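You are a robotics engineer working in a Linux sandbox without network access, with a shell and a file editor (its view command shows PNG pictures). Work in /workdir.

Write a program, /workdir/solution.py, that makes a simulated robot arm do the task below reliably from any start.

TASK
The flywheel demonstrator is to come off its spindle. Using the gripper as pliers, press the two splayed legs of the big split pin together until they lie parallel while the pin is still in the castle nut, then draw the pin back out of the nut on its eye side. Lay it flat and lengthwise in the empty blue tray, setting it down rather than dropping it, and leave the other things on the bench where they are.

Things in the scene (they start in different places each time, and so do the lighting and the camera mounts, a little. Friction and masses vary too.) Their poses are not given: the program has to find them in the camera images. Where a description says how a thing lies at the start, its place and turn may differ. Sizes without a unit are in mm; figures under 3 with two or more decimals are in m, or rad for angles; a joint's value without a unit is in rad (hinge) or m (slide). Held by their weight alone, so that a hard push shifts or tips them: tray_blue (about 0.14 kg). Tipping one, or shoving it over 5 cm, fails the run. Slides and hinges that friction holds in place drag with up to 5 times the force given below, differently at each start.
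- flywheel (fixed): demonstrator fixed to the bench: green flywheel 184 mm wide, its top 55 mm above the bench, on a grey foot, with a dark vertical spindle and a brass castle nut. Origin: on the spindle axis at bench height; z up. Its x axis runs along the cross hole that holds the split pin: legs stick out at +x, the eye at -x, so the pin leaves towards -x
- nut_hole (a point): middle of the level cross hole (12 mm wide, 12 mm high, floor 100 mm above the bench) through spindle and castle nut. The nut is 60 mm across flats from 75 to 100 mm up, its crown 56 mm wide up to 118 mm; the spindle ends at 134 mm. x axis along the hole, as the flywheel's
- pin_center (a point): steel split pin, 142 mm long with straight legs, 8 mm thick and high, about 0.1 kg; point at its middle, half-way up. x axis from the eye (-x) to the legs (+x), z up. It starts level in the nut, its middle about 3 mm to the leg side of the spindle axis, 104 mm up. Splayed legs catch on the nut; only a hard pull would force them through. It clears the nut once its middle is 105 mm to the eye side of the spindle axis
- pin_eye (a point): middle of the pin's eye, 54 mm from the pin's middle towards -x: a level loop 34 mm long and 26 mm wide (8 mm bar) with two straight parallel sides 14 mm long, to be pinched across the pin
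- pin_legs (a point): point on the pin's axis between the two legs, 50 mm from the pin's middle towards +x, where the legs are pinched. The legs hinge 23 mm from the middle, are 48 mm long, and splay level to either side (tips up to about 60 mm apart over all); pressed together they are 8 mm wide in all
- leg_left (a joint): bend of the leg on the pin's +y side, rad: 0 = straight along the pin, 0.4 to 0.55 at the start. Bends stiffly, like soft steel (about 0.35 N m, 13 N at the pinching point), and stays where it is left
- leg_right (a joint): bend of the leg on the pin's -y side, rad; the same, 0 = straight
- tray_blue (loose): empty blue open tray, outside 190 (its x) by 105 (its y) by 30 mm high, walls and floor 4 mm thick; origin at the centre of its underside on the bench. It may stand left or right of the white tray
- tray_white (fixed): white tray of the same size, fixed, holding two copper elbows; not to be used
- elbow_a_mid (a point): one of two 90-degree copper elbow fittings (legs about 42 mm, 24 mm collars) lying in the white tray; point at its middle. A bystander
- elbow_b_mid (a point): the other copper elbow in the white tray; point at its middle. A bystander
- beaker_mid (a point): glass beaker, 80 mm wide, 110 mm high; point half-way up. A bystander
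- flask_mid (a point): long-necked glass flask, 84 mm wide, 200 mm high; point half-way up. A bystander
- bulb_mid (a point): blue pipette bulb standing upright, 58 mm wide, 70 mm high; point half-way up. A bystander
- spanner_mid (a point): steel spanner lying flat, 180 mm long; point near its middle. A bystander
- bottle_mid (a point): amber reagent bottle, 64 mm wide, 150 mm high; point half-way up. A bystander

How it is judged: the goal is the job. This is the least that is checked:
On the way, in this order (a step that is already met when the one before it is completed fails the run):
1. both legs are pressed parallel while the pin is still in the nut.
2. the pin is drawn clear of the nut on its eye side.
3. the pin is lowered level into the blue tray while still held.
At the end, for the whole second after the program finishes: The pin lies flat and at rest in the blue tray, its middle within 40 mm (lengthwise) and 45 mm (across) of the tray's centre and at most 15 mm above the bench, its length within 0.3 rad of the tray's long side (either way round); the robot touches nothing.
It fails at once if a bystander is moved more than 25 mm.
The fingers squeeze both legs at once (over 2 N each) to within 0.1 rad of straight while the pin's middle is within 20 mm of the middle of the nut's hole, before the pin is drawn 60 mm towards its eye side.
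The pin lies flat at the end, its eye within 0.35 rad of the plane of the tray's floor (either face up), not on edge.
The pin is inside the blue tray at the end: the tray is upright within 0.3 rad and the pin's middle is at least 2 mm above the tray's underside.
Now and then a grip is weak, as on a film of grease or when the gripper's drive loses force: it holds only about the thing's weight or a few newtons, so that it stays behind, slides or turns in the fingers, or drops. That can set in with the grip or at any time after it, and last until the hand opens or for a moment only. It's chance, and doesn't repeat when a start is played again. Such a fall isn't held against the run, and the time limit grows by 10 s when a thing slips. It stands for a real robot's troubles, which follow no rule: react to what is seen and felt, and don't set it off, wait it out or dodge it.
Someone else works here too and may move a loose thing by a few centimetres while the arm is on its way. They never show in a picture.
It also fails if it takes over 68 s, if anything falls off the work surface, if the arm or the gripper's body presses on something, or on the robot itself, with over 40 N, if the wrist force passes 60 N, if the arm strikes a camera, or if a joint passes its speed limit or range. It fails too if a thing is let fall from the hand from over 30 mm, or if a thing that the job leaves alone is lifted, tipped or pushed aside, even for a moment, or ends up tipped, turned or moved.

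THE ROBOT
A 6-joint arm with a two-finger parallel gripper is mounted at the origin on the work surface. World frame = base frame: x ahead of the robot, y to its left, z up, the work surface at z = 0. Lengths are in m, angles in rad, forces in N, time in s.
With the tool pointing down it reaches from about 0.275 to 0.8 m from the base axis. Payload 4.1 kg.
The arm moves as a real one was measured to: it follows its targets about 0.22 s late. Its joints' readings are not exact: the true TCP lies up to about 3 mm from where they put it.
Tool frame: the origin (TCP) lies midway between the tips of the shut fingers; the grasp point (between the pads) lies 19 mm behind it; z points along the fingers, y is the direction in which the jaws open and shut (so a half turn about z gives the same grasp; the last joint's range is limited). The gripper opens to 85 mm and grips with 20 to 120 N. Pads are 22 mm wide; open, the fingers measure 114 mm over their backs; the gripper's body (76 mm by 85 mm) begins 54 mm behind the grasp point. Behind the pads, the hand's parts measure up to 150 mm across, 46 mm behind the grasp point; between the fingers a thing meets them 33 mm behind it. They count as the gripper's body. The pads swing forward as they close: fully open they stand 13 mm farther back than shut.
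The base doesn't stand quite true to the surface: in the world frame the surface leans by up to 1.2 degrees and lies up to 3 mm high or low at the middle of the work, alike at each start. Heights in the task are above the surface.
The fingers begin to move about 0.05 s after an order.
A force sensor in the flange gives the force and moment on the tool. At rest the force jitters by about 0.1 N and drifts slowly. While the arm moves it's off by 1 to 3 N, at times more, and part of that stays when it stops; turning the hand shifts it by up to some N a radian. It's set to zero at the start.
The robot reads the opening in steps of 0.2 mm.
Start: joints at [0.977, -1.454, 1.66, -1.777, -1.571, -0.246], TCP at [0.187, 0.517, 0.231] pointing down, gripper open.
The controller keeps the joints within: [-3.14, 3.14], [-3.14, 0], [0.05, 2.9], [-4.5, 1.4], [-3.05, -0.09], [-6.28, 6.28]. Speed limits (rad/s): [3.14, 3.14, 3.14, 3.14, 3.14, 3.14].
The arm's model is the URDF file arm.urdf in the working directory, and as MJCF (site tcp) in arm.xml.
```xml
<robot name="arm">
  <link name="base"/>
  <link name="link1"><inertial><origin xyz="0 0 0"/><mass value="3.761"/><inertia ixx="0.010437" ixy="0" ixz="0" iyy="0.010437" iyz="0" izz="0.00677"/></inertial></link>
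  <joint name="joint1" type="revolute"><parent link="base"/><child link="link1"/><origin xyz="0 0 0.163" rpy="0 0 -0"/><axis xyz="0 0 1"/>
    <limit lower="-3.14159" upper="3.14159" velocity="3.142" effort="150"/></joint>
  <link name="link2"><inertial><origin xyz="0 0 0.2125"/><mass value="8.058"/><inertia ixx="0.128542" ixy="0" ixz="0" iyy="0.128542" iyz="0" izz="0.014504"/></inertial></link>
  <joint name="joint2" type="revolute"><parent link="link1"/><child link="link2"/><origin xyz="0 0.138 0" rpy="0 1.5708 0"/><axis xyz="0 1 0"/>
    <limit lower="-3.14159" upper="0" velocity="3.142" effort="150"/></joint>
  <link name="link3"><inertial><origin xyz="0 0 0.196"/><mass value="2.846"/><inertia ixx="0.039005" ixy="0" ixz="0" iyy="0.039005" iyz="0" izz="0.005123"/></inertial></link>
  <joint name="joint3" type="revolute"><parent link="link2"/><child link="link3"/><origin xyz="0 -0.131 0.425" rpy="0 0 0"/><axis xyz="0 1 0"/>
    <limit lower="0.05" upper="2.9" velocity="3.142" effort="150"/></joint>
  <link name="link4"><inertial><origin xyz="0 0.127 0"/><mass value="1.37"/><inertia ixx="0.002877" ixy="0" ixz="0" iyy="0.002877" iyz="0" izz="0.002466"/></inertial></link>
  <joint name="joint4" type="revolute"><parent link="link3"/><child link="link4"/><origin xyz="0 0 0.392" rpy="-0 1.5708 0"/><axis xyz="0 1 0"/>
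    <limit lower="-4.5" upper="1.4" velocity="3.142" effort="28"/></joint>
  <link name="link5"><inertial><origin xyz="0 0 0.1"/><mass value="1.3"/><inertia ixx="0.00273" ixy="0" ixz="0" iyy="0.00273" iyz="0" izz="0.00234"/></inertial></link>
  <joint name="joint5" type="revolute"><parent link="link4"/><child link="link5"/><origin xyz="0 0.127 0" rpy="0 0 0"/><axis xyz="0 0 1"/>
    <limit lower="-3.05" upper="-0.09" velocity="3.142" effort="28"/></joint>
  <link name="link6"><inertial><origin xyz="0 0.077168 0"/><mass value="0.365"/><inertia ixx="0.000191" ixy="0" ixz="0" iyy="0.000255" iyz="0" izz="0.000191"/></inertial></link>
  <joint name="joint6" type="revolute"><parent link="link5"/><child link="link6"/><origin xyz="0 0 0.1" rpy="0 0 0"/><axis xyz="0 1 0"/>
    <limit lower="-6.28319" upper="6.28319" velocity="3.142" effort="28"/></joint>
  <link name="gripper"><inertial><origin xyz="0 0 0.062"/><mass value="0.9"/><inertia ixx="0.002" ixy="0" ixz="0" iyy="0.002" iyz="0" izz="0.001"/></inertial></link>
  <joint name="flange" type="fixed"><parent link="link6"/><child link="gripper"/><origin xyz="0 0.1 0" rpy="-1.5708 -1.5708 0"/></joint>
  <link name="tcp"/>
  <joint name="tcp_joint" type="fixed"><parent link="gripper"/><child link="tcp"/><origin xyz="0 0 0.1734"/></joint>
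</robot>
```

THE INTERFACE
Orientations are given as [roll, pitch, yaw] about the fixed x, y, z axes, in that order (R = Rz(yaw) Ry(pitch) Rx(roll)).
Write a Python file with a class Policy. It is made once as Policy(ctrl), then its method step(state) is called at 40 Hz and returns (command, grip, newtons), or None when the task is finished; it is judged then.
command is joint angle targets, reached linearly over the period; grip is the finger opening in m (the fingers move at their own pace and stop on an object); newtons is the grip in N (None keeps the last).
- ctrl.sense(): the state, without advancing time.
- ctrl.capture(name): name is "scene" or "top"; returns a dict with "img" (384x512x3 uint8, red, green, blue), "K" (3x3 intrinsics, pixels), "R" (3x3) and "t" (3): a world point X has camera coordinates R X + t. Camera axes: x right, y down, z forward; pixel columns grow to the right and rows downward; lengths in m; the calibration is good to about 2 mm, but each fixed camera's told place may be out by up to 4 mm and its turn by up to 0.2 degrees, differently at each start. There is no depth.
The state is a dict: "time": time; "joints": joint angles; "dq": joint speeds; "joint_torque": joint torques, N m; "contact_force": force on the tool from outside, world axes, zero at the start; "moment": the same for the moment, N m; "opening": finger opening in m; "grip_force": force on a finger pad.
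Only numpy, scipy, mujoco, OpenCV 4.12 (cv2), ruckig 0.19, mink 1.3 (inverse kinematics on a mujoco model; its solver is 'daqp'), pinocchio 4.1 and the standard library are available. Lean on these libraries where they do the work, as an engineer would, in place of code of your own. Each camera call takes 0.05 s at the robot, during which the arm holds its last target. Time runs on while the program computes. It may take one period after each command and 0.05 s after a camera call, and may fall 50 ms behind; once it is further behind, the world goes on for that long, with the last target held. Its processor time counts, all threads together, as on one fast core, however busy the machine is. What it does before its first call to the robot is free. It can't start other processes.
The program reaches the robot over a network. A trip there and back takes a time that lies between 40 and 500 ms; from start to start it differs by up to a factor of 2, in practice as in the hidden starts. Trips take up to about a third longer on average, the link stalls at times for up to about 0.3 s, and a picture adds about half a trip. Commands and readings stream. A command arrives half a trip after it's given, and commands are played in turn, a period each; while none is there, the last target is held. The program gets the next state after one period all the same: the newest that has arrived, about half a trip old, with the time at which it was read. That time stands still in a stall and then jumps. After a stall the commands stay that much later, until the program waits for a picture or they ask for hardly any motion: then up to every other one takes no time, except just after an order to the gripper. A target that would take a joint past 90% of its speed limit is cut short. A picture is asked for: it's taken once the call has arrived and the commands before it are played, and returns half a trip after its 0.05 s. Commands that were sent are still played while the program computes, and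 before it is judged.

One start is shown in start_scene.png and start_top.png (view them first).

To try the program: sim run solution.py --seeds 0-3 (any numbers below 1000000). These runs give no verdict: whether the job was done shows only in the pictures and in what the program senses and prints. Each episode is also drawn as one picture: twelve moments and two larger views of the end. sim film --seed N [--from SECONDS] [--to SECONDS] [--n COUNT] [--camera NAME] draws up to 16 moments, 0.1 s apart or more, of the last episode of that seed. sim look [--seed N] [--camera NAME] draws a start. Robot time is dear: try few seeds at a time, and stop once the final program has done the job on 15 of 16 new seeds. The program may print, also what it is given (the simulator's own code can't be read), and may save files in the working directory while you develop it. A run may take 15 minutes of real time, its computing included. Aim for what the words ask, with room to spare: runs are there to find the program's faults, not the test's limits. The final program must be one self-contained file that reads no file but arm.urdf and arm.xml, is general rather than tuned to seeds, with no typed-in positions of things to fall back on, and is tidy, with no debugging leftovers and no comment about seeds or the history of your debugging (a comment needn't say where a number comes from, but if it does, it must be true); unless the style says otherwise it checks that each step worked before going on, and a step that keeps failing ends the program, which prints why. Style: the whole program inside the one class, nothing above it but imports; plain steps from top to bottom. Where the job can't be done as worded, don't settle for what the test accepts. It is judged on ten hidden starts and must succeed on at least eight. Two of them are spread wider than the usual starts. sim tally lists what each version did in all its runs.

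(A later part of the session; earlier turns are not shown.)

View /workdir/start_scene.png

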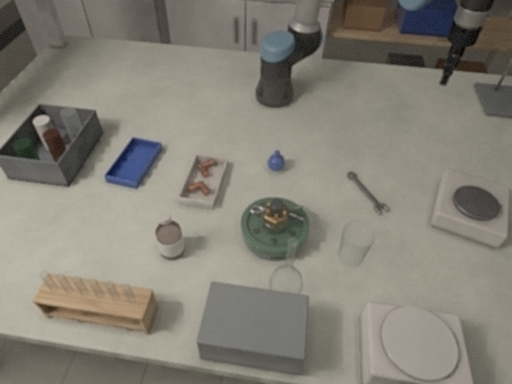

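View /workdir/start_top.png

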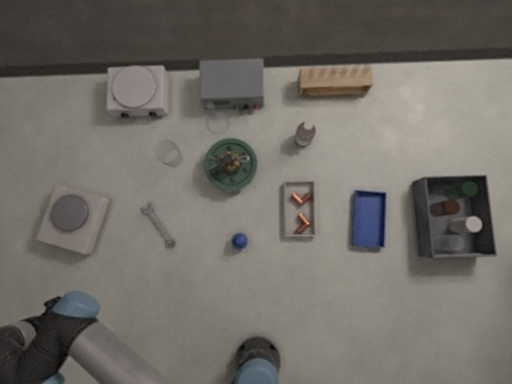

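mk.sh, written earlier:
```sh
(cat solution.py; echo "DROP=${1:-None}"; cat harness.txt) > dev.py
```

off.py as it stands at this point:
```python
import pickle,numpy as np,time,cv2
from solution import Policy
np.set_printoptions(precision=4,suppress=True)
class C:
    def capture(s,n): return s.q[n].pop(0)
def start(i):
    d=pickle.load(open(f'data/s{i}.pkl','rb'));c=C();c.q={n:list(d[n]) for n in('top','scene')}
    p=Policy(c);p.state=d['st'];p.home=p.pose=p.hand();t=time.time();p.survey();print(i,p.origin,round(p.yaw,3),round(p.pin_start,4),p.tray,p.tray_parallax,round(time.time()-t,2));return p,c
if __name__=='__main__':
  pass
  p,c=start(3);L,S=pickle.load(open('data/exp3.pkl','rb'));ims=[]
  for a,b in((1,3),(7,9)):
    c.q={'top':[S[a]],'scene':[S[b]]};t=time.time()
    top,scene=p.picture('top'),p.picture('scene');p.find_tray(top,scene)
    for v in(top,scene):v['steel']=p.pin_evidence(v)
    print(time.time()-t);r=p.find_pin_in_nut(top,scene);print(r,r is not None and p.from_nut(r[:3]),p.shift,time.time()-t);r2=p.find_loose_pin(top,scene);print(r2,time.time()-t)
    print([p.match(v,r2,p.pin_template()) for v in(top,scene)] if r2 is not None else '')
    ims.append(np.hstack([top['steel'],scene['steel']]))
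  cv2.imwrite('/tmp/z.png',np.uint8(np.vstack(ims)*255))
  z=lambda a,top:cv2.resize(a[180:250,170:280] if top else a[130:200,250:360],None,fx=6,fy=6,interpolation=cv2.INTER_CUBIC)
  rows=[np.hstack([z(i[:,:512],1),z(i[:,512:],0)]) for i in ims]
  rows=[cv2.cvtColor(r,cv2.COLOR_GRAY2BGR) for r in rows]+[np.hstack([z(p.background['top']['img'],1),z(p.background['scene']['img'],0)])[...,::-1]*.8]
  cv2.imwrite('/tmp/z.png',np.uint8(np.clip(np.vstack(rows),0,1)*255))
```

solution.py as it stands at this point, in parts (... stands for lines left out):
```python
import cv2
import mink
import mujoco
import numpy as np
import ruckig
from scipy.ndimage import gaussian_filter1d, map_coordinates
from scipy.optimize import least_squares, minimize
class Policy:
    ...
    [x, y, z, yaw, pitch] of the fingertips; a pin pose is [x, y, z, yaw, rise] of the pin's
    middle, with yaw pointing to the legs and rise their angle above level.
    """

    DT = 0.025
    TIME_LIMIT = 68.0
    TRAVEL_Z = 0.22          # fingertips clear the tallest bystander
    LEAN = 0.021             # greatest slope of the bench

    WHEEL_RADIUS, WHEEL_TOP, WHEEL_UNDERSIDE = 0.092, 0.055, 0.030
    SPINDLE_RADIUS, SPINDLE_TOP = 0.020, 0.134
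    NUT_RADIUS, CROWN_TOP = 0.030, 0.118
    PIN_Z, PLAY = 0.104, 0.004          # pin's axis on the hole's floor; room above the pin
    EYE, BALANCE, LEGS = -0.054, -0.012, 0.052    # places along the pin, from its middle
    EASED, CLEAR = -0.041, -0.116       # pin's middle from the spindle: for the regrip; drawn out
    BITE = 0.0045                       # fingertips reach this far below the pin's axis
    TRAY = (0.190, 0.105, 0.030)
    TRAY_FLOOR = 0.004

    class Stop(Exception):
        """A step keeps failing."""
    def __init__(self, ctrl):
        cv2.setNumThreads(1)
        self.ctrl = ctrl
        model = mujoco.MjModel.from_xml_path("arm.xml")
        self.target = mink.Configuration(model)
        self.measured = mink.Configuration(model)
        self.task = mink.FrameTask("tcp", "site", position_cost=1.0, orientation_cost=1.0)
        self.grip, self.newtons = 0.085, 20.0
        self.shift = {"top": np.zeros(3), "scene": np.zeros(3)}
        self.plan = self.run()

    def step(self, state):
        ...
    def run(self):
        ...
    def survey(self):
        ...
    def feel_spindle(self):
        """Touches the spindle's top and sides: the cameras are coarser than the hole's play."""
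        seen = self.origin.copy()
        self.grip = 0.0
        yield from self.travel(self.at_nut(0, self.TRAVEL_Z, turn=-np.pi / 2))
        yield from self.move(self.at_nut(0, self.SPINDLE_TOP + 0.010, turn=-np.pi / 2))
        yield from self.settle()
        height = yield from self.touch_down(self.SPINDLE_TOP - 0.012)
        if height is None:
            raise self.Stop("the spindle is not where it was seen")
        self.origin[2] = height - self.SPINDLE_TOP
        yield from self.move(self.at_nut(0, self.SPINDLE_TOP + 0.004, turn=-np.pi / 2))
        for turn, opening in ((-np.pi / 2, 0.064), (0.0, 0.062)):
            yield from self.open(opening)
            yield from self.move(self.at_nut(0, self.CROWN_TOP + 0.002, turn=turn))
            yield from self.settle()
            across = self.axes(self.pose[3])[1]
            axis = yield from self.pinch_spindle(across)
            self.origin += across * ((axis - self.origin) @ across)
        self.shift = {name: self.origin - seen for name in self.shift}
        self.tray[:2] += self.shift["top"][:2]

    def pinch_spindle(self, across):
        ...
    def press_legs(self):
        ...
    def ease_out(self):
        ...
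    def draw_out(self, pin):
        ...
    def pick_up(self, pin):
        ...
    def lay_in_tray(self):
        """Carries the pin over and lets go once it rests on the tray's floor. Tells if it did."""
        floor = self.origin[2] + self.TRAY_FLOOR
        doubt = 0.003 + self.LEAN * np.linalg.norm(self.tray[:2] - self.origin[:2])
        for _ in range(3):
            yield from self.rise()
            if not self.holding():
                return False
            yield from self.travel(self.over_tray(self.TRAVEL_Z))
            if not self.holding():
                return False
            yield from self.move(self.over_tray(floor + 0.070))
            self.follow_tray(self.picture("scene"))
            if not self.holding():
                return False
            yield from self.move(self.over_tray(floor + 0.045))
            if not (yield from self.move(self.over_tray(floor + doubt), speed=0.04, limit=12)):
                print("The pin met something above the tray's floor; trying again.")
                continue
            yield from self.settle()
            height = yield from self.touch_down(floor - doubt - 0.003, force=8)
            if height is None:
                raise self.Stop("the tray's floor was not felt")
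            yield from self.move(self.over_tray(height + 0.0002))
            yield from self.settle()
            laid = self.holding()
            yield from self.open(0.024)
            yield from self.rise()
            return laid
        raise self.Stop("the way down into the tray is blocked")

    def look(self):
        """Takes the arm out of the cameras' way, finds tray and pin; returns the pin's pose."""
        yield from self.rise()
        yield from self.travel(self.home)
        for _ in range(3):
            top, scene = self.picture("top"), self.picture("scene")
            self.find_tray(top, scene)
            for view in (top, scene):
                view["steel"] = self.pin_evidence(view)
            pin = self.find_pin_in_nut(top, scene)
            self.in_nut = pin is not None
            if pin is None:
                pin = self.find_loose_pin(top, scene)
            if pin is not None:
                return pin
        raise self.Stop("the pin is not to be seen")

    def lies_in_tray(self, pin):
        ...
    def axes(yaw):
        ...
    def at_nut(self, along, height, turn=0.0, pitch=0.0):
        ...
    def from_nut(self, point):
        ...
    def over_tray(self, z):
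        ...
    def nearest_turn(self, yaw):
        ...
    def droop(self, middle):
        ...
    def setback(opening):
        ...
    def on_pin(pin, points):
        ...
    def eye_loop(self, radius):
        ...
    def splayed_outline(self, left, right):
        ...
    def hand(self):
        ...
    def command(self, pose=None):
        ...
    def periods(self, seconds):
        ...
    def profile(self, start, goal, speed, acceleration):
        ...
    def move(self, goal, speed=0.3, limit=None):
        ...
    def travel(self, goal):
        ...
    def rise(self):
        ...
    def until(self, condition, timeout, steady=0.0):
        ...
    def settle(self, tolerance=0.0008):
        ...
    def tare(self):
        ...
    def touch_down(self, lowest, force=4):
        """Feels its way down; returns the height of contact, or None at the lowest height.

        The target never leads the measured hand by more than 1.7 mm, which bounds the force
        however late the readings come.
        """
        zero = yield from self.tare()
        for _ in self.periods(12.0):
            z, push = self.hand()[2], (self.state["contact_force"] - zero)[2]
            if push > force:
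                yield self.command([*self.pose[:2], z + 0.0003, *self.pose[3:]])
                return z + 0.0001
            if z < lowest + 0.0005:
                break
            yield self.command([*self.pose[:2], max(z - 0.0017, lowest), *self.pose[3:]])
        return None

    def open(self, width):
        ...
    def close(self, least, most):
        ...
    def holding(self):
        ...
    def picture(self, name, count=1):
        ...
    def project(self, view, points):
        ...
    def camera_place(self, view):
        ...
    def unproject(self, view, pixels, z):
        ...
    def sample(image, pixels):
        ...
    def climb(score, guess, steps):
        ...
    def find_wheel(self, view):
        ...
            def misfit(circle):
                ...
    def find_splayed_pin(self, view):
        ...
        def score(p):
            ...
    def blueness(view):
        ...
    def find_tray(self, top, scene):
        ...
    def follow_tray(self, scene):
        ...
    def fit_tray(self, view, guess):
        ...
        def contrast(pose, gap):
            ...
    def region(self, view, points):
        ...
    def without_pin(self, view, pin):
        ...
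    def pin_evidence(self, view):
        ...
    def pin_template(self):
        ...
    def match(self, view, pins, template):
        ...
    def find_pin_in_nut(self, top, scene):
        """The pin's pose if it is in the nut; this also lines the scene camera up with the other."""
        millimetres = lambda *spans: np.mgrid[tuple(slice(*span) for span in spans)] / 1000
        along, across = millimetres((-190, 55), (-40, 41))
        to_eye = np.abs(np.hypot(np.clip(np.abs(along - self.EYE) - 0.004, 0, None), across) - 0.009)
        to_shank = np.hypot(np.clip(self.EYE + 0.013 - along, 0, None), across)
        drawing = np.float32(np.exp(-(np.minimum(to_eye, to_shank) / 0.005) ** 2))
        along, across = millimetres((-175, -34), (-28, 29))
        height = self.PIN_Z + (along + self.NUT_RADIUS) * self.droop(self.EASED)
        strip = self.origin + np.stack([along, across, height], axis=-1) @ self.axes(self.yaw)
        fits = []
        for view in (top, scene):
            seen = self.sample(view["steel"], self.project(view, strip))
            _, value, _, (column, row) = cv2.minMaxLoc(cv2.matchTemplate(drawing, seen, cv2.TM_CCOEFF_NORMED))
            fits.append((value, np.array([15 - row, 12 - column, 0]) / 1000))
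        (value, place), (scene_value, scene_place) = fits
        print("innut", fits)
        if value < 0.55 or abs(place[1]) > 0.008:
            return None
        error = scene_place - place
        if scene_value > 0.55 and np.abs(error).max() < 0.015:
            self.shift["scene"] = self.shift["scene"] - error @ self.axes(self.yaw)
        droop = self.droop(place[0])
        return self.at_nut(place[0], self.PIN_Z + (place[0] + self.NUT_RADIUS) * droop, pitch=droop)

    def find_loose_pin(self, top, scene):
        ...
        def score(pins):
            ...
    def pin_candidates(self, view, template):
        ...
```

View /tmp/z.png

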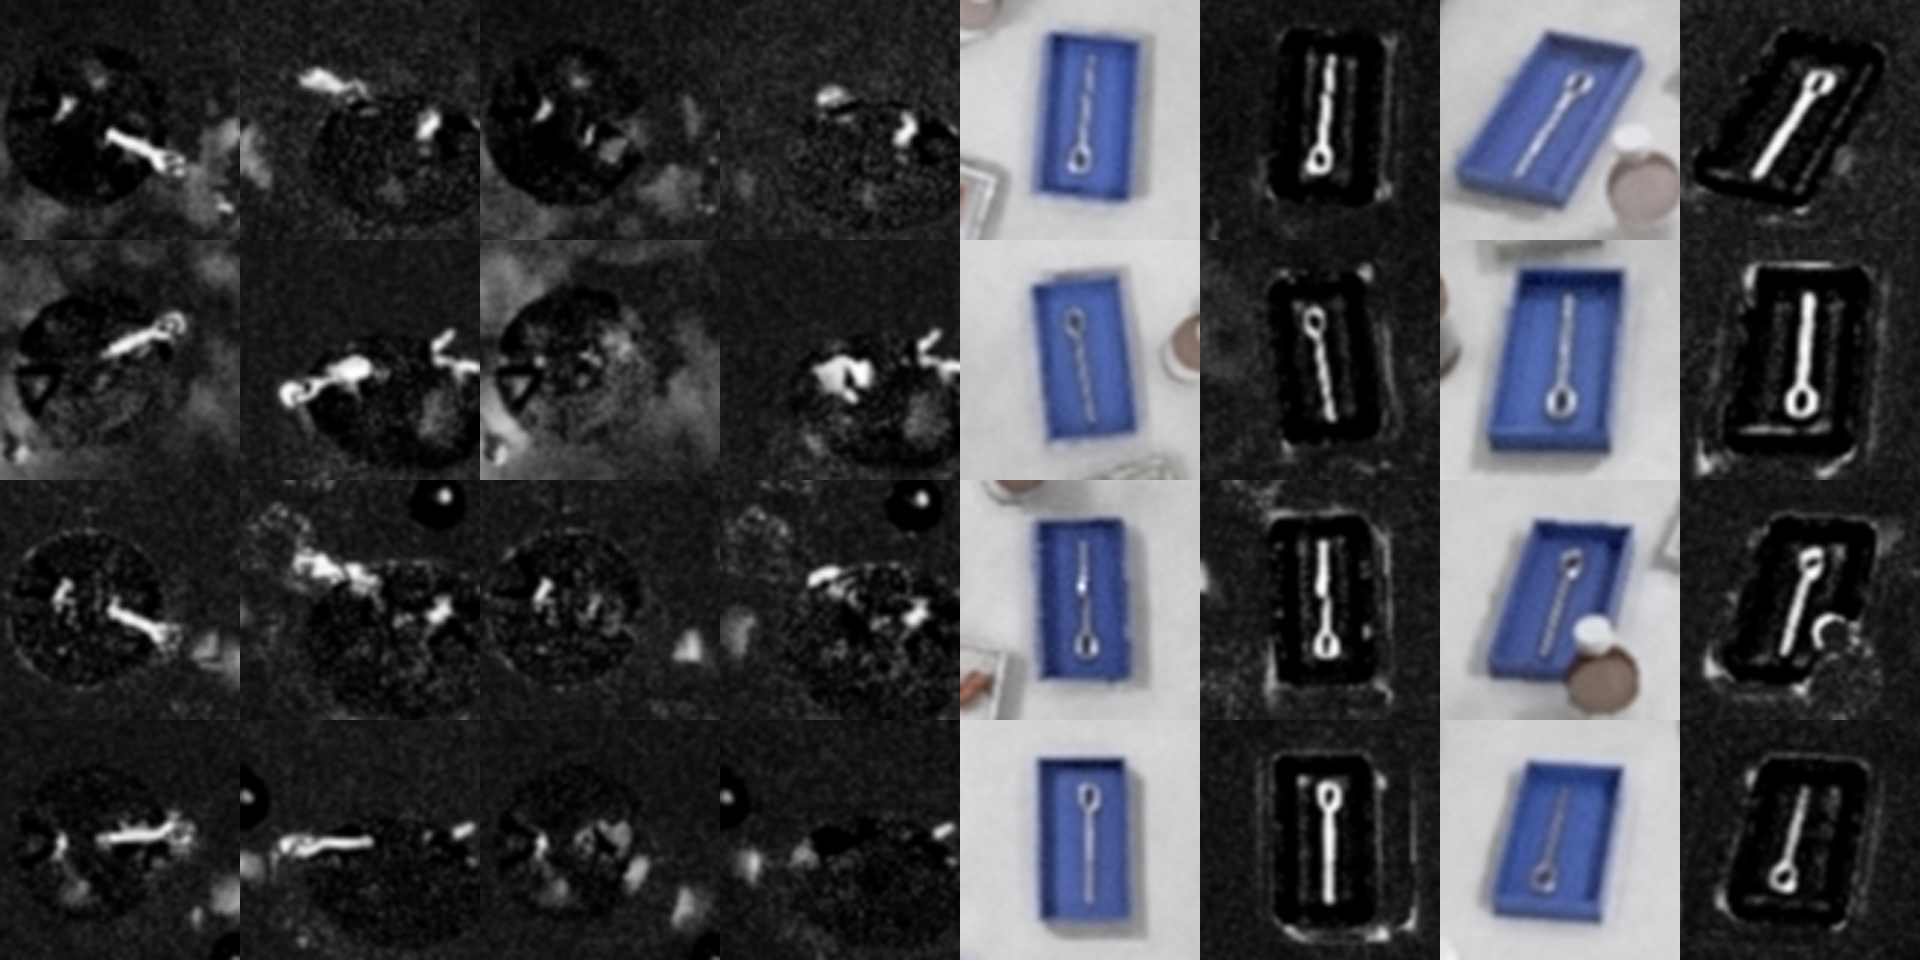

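```bash
cd /workdir; python3 - <<'E'
import pickle,numpy as np
np.set_printoptions(precision=4,suppress=True)
L,S=pickle.load(open('data/exp3.pkl','rb'))
def av(a,b): 
    x=[np.r_[l['contact_force'],l['moment']] for l in L if a<l['time']<b]; return np.mean(x,0)
for h,r in(((43.2,44.2),(44.45,45.6)),((28.1,29.0),(29.3,29.9))):
    d=av(*h)-av(*r);print(d,'com offset along y',d[3]/d[2])
s=open('solution.py').read()
s=s.replace('''                yield self.command([*self.pose[:2], z + 0.0003, *self.pose[3:]])
                return z + 0.0001
''','''                unloaded = z + min(push * self.GIVE, 0.001)
                yield self.command([*self.pose[:2], unloaded + 0.0003, *self.pose[3:]])
                return unloaded
''')
s=s.replace('''    LEAN = 0.021 ''','''    GIVE = 0.00007           # a fingertip contact yields about this far per newton
    LEAN = 0.021 ''')
s=s.replace('''            yield from self.move(self.over_tray(height + 0.0002))
            yield from self.settle()
''','''            yield from self.settle(0.0002)
''')
s=s.replace('''            height = yield from self.touch_down(floor - doubt - 0.003, force=8)
            if height is None:
''','''            if (yield from self.touch_down(floor - doubt - 0.003, force=8)) is None:
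''')
s=s.replace("self.shift = {name: self.origin - seen for name in self.shift}",'self.shift = {"top": self.origin - seen, "scene": self.origin * [0, 0, 1]}')
s=s.replace('''            pin = self.find_pin_in_nut(top, scene)
            self.in_nut = pin is not None
            if pin is None:
                pin = self.find_loose_pin(top, scene)
            if pin is not None:
                return pin
''','''            pin = self.find_pin_in_nut(top, scene) if self.in_nut else None
            if pin is not None:
                return pin
            pin = self.find_loose_pin(top, scene)
            if pin is not None:
                self.in_nut = False
                return pin
''')
s=s.replace("        self.plan = self.run()","        self.in_nut = True\n        self.plan = self.run()")
s=s.replace('''            fits.append((value, np''','''            value *= min(np.percentile(seen, 97) / 0.8, 1.0)
            fits.append((value, np''')
s=s.replace('''        along, across = millimetres((-190, 55), (-40, 41))''','''        along, across = millimetres((-190, 55), (-43, 44))''').replace("12 - column","15 - column")
open('solution.py','w').write(s)
E
```

```text
[ 0.09    0.0174 -0.8918  0.004  -0.0028 -0.0007] com offset along y -0.004463147205498837
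[ 0.0083 -0.2102 -0.9249 -0.0411 -0.0037 -0.0001] com offset along y 0.04447821520980895
```

```bash
cd /workdir; sed -i 's/-0.054, -0.012, 0.052/-0.054, -0.009, 0.052/; s/-0.041, -0.116 /-0.040, -0.116 /' solution.py; sh mk.sh; sim run dev.py --seeds 4-13 | grep -v drawn
```

```text
seed 4: stopped at 68.00 s: out of time (68.0 s, 2.0 s of it while the program computed)
  peaks (forces smoothed over 0.04 s; joint_speed as a share of its limit): {'wrist_N': 15.6, 'joint_speed': 0.62}
  printed:
    14.3 feel_spindle F17 None origin [ 0.6029  0.1825 -0.0001] yaw 1.204 shift [-0.3927 -0.1069 -0.0535] start -0.0001
    18.8 press_legs F15 None 
    innut [(0.9010987281799316, array([-0.044,  0.001,  0.   ])), (0.7480159401893616, array([-0.038,  0.004,  0.   ]))]
    25.1 look F4 [0.5872 0.1415 0.1028 1.2039 0.08  ] nut True [-44.    -0.   102.88] tray [ 0.4995 -0.4057  0.0623] sshift [ 0.6482 -6.6768 -0.0535] intray [121.5505 540.6183]
    31.5 draw_out F4 True 
    43.9 lay_in_tray F18 True tray [ 0.4997 -0.4162  0.1253] zmin -0.0029
    innut [(np.float32(0.2621591), array([-0.008,  0.004,  0.   ])), (np.float32(0.34777117), array([-0.003, -0.006,  0.   ]))]
    46.3 look F5 [ 0.4944 -0.4138  0.0267  0.2181  0.285 ] nut False [-595.5908 -112.6148   26.7927] tray [ 0.4992 -0.4059  0.0684] sshift [ 0.6482 -6.6768 -0.0535] intray [-5.3475 -7.5651]
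    The pin is not laid yet; taking it again.
    58.2 pick_up F5 False 
    61.5 look F6 [ 0.4948 -0.4142  0.0259  0.2122  0.2721] nut False [-595.7796 -113.1261   25.9382] tray [ 0.4994 -0.4058  0.0606] sshift [ 0.6482 -6.6768 -0.0535] intray [-5.0585 -8.1285]
    The pin is not laid yet; taking it again.
seed 5: ran (48.53 s, 1.16 s of it while the program computed)
  peaks (forces smoothed over 0.04 s; joint_speed as a share of its limit): {'wrist_N': 20.71, 'joint_speed': 0.62}
  printed:
    14.8 feel_spindle F16 None origin [ 0.5965  0.0819 -0.0012] yaw 1.348 shift [-0.9703  0.4062 -1.1813] start 0.0032
    19.3 press_legs F28 None 
    innut [(0.675471305847168, array([-0.045,  0.001,  0.   ])), (0.7938302159309387, array([-0.05 , -0.001,  0.   ]))]
    26.1 look F4 [0.5866 0.038  0.1016 1.3483 0.08  ] nut True [-45.    0.  102.8] tray [ 0.4918 -0.2626  0.1125] sshift [-0.8474  5.3181 -1.1813] intray [127.8864 288.0548]
    32.8 draw_out F5 True 
    43.6 lay_in_tray F18 True tray [ 0.4868 -0.2575  0.1008] zmin -0.0012
    innut [(np.float32(0.35607493), array([-0.022, -0.008,  0.   ])), (np.float32(0.27929187), array([-0.006,  0.001,  0.   ]))]
    45.8 look F6 [ 0.4818 -0.2569  0.0044  0.087   0.0178] nut False [-355.8244   37.1449    5.6206] tray [ 0.4917 -0.2627  0.1114] sshift [-0.8474  5.3181 -1.1813] intray [-9.2825  6.8048]
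    The pin lies in the blue tray.
    ID 1713555
seed 6: ran (44.78 s, 1.18 s of it while the program computed)
  peaks (forces smoothed over 0.04 s; joint_speed as a share of its limit): {'wrist_N': 16.67, 'joint_speed': 0.62}
  printed:
    12.6 feel_spindle F13 None origin [ 0.6754 -0.0002 -0.0017] yaw 1.460 shift [-1.1878  0.8909 -1.6825] start 0.0044
    16.9 press_legs F24 None 
    innut [(0.8836376667022705, array([-0.044,  0.001,  0.   ])), (0.8167457580566406, array([-0.045, -0.002,  0.   ]))]
    23.7 look F4 [ 0.6705 -0.0439  0.1012  1.4596  0.08  ] nut True [-44.    -0.   102.88] tray [ 0.5436 -0.318   0.1093] sshift [-2.8705  1.3268 -1.6825] intray [156.0985 258.6319]
    30.0 draw_out F4 True 
    40.0 lay_in_tray F15 True tray [ 0.5407 -0.3164  0.1047] zmin -0.0016
    innut [(np.float32(0.18174231), array([0.007, 0.008, 0.   ])), (np.float32(0.17948045), array([ 0.005, -0.004,  0.   ]))]
    42.1 look F7 [ 0.5388 -0.3188  0.0029  0.0885 -0.0144] nut False [-331.8391  100.4282    4.6134] tray [ 0.5437 -0.3181  0.1089] sshift [-2.8705  1.3268 -1.6825] intray [-5.0061 -0.1912]
    The pin lies in the blue tray.
    ID 1711594
seed 7: ran (48.93 s, 1.81 s of it while the program computed)
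  peaks (forces smoothed over 0.04 s; joint_speed as a share of its limit): {'wrist_N': 18.65, 'joint_speed': 0.62}
  printed:
    15.5 feel_spindle F21 None origin [ 0.5411  0.1131 -0.0011] yaw 1.344 shift [ 0.2262  0.9863 -1.1387] start 0.0011
    20.2 press_legs F7 None 
    innut [(0.8814100623130798, array([-0.045, -0.001,  0.   ])), (0.6847336888313293, array([-0.045,  0.003,  0.   ]))]
    26.9 look F4 [0.5309 0.0693 0.1017 1.3438 0.08  ] nut True [-45.   -0.  102.8] tray [ 0.5866 -0.1897  3.1344] sshift [ 3.8973 -0.9004 -1.1387] intray [  57.5723 -258.5263]
    34.1 draw_out F4 True 
    43.6 lay_in_tray F16 True tray [ 0.5892 -0.1902  3.1293] zmin 0.0046
    innut [(np.float32(0.4105083), array([-0.005,  0.003,  0.   ])), (np.float32(0.19416323), array([-0.021,  0.012,  0.   ]))]
    45.6 look F7 [ 0.5915 -0.192   0.0053 -0.0105  0.0003] nut False [-285.9134 -117.8451    6.4092] tray [ 0.5868 -0.1896  3.1355] sshift [ 3.8973 -0.9004 -1.1387] intray [-4.6969  2.3339]
    The pin lies in the blue tray.
    ID 1701471
seed 8: ran (46.11 s, 0.64 s of it while the program computed)
  peaks (forces smoothed over 0.04 s; joint_speed as a share of its limit): {'wrist_N': 19.38, 'joint_speed': 0.75}; upsets: ['tray_blue was moved 16 mm at 32.3 s']
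  printed:
    12.7 feel_spindle F19 None origin [0.5604 0.2164 0.0001] yaw 1.813 shift [-3.1817 -0.5256  0.0757] start 0.0028
    17.1 press_legs F23 None 
    innut [(0.8903669714927673, array([-0.044,  0.001,  0.   ])), (0.8564919829368591, array([-0.042, -0.003,  0.   ]))]
    23.5 look F7 [0.571  0.1737 0.103  1.8133 0.08  ] nut True [-44.    -0.   102.88] tray [ 0.5525 -0.408   3.075 ] sshift [-3.4026 -2.9021  0.0757] intray [  20.3154 -581.627 ]
    29.5 draw_out F7 True 
    41.4 lay_in_tray F15 True tray [ 0.5631 -0.3984  3.0762] zmin -0.0024
    innut [(np.float32(0.22283603), array([0.005, 0.007, 0.   ])), (np.float32(0.44869485), array([ 0.006, -0.006,  0.   ]))]
    43.6 look F12 [ 0.5593 -0.4035  0.0053  3.0773 -0.0061] nut False [-601.5392  149.9608    5.175 ] tray [ 0.5615 -0.3954  3.0566] sshift [-3.4026 -2.9021  0.0757] intray [1.5128 8.2684]
    The pin lies in the blue tray.
    ID 1694772
seed 9: ran (43.42 s, 0.67 s of it while the program computed)
  peaks (forces smoothed over 0.04 s; joint_speed as a share of its limit): {'wrist_N': 23.08, 'joint_speed': 0.83}; upsets: ['tray_blue was moved 22 mm at 31.9 s']
  printed:
    12.2 feel_spindle F16 None origin [ 0.6523  0.1178 -0.0004] yaw 1.806 shift [-7.4701 -1.3911 -0.4206] start 0.0044
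    16.4 press_legs F26 None 
    innut [(0.7973002791404724, array([-0.042,  0.001,  0.   ])), (0.8119778037071228, array([-0.042,  0.002,  0.   ]))]
    22.9 look F4 [0.6621 0.077  0.1026 1.8062 0.08  ] nut True [-42.    -0.   103.04] tray [ 0.4365 -0.0679  0.0708] sshift [ 0.9724  0.2332 -0.4206] intray [235.3547 128.5787]
    29.1 draw_out F5 True 
    39.1 lay_in_tray F26 True tray [ 0.4109 -0.0802  0.1007] zmin 0.0005
    innut [(np.float32(0.29015493), array([-0.089, -0.002,  0.   ])), (np.float32(0.29387417), array([ 0.004, -0.008,  0.   ]))]
    41.0 look F6 [ 0.4122 -0.08   -0.0027 -3.0253 -0.1355] nut False [-136.3145  279.6939   -2.3274] tray [ 0.4172 -0.0782  0.0688] sshift [ 0.9724  0.2332 -0.4206] intray [-5.1044 -1.4516]
    The pin lies in the blue tray.
    ID 1745456
seed 10: ran (48.28 s, 1.23 s of it while the program computed)
  peaks (forces smoothed over 0.04 s; joint_speed as a share of its limit): {'wrist_N': 23.93, 'joint_speed': 0.62}
  printed:
    14.8 feel_spindle F15 None origin [ 0.6691  0.1485 -0.0001] yaw 1.225 shift [-3.1047  0.9842 -0.0905] start 0.0029
    19.4 press_legs F20 None 
    innut [(0.8323498368263245, array([-0.044,  0.001,  0.   ])), (0.8099274635314941, array([-0.041, -0.002,  0.   ]))]
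    25.9 look F3 [0.6542 0.1071 0.1028 1.225  0.08  ] nut True [-44.    -0.   102.88] tray [ 0.4492 -0.083   0.0598] sshift [-3.8393 -1.8054 -0.0905] intray [215.9751 177.4999]
    32.6 draw_out F3 True 
    43.3 lay_in_tray F26 True tray [ 0.4427 -0.0855  0.0679] zmin 0.0006
    innut [(np.float32(0.33165035), array([-0.004,  0.005,  0.   ])), (np.float32(0.11177818), array([ 0.001, -0.005,  0.   ]))]
    45.2 look F5 [ 0.4392 -0.0861  0.0067  0.0579  0.0376] nut False [-298.6362  136.7699    6.7782] tray [ 0.4503 -0.0829  0.0406] sshift [-3.8393 -1.8054 -0.0905] intray [-11.2621  -2.7021]
    The pin lies in the blue tray.
    ID 1705729
seed 11: ran (46.89 s, 1.44 s of it while the program computed)
  peaks (forces smoothed over 0.04 s; joint_speed as a share of its limit): {'wrist_N': 23.26, 'joint_speed': 0.62}
  printed:
    13.3 feel_spindle F27 None origin [ 0.4159  0.1871 -0.0009] yaw 1.150 shift [ 1.5731 -0.4022 -0.874 ] start -0.0006
    17.5 press_legs F13 None 
    innut [(0.8813149333000183, array([-0.045,  0.001,  0.   ])), (0.6563000082969666, array([-0.046, -0.001,  0.   ]))]
    23.7 look F3 [0.3975 0.146  0.1019 1.15   0.08  ] nut True [-45.   -0.  102.8] tray [ 0.423  -0.4109  3.0905] sshift [-1.4171  1.7297 -0.874 ] intray [  53.8488 -554.9132]
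    30.0 draw_out F3 True 
    41.9 lay_in_tray F17 True tray [ 0.4212 -0.4092  3.0966] zmin -0.0031
    innut [(np.float32(0.29162782), array([-0.01 ,  0.002,  0.   ])), (np.float32(0.5861721), array([-0.002,  0.015,  0.   ]))]
    44.2 look F5 [ 0.4178 -0.4129  0.0037 -0.0588 -0.0091] nut False [-546.8557 -246.8239    4.6159] tray [ 0.423  -0.4109  3.0902] sshift [-1.4171  1.7297 -0.874 ] intray [5.0347 2.259 ]
    The pin lies in the blue tray.
    ID 1751839
seed 12: stopped at 68.00 s: out of time (68.0 s, 0.53 s of it while the program computed)
  peaks (forces smoothed over 0.04 s; joint_speed as a share of its limit): {'wrist_N': 22.26, 'joint_speed': 0.62}
  printed:
    13.6 feel_spindle F22 None origin [0.5331 0.2345 0.0002] yaw 1.282 shift [-2.944  -4.7995  0.2033] start -0.0022
    18.2 press_legs F25 None 
    innut [(0.8364916443824768, array([-0.041, -0.001,  0.   ])), (np.float32(0.73466825), array([-0.037, -0.006,  0.   ]))]
    24.5 look F4 [0.5214 0.1952 0.1033 1.2819 0.08  ] nut True [-41.     0.   103.12] tray [ 0.4008 -0.406   3.0724] sshift [-5.9324 -2.4097  0.2033] intray [ -78.7736 -608.1848]
    30.7 draw_out F4 True 
    43.7 lay_in_tray F20 True tray [ 0.3956 -0.4072  3.0384] zmin -0.0033
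    innut [(np.float32(0.6303385), array([-0.009, -0.001,  0.   ])), (np.float32(0.07210919), array([-0.027,  0.015,  0.   ]))]
    46.1 look F4 [0.5305 0.2259 0.1042 1.2819 0.    ] nut True [ -9.   0. 104.] tray [ 0.4    -0.4055  3.0666] sshift [-5.9324 -2.4097  0.2033] intray [ -82.8249 -639.4538]
    The pin is not laid yet; taking it again.
    51.5 draw_out F4 False 
    innut [(np.float32(0.6390957), array([-0.009, -0.001,  0.   ])), (np.float32(0.09050255), array([-0.027,  0.015,  0.   ]))]
    53.6 look F3 [0.5305 0.2259 0.1042 1.2819 0.    ] nut True [ -9.   0. 104.] tray [ 0.4014 -0.4061  3.0783] sshift [-5.9324 -2.4097  0.2033] intray [ -88.8882 -638.915 ]
    The pin is not laid yet; taking it again.
    59.1 draw_out F3 False 
    innut [(np.float32(0.62812644), array([-0.009,  0.   ,  0.   ])), (np.float32(0.066458076), array([-0.028,  0.015,  0.   ]))]
    61.2 look F4 [0.5305 0.2259 0.1042 1.2819 0.    ] nut True [ -9.   0. 104.] tray [ 0.4008 -0.4061  3.0791] sshift [-5.9324 -2.4097  0.2033] intray [ -89.9628 -638.8964]
    The pin is not laid yet; taking it again.
    66.7 draw_out F4 False 
seed 13: ran (45.83 s, 0.84 s of it while the program computed)
  peaks (forces smoothed over 0.04 s; joint_speed as a share of its limit): {'wrist_N': 20.01, 'joint_speed': 0.62}; upsets: ['tray_blue was moved 32 mm at 31.6 s']
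  printed:
    12.7 feel_spindle F15 None origin [ 0.5949  0.1877 -0.0001] yaw 1.358 shift [-4.002  -0.3321 -0.0595] start 0.0015
    17.0 press_legs F21 None 
    innut [(0.7161000967025757, array([-0.044,  0.   ,  0.   ])), (0.7969638705253601, array([-0.048,  0.001,  0.   ]))]
    23.4 look F4 [0.5857 0.1447 0.1028 1.3585 0.08  ] nut True [-44.    -0.   102.88] tray [ 0.5669 -0.3213  3.1037] sshift [ 1.8204  3.6995 -0.0595] intray [  -1.0587 -466.3443]
    29.7 draw_out F5 True 
    41.0 lay_in_tray F16 True tray [ 0.5434 -0.3444  3.0976] zmin -0.0019
    innut [(np.float32(0.3791077), array([-0.028, -0.005,  0.   ])), (np.float32(0.1854974), array([-0.002,  0.003,  0.   ]))]
    43.2 look F6 [ 0.5392 -0.3463 -0.001  -0.089  -0.0521] nut False [-533.7347  -58.0804   -0.9325] tray [ 0.5495 -0.3475  3.1274] sshift [ 1.8204  3.6995 -0.0595] intray [10.2963 -1.0316]
    The pin lies in the blue tray.
    ID 1745462
10 run
```

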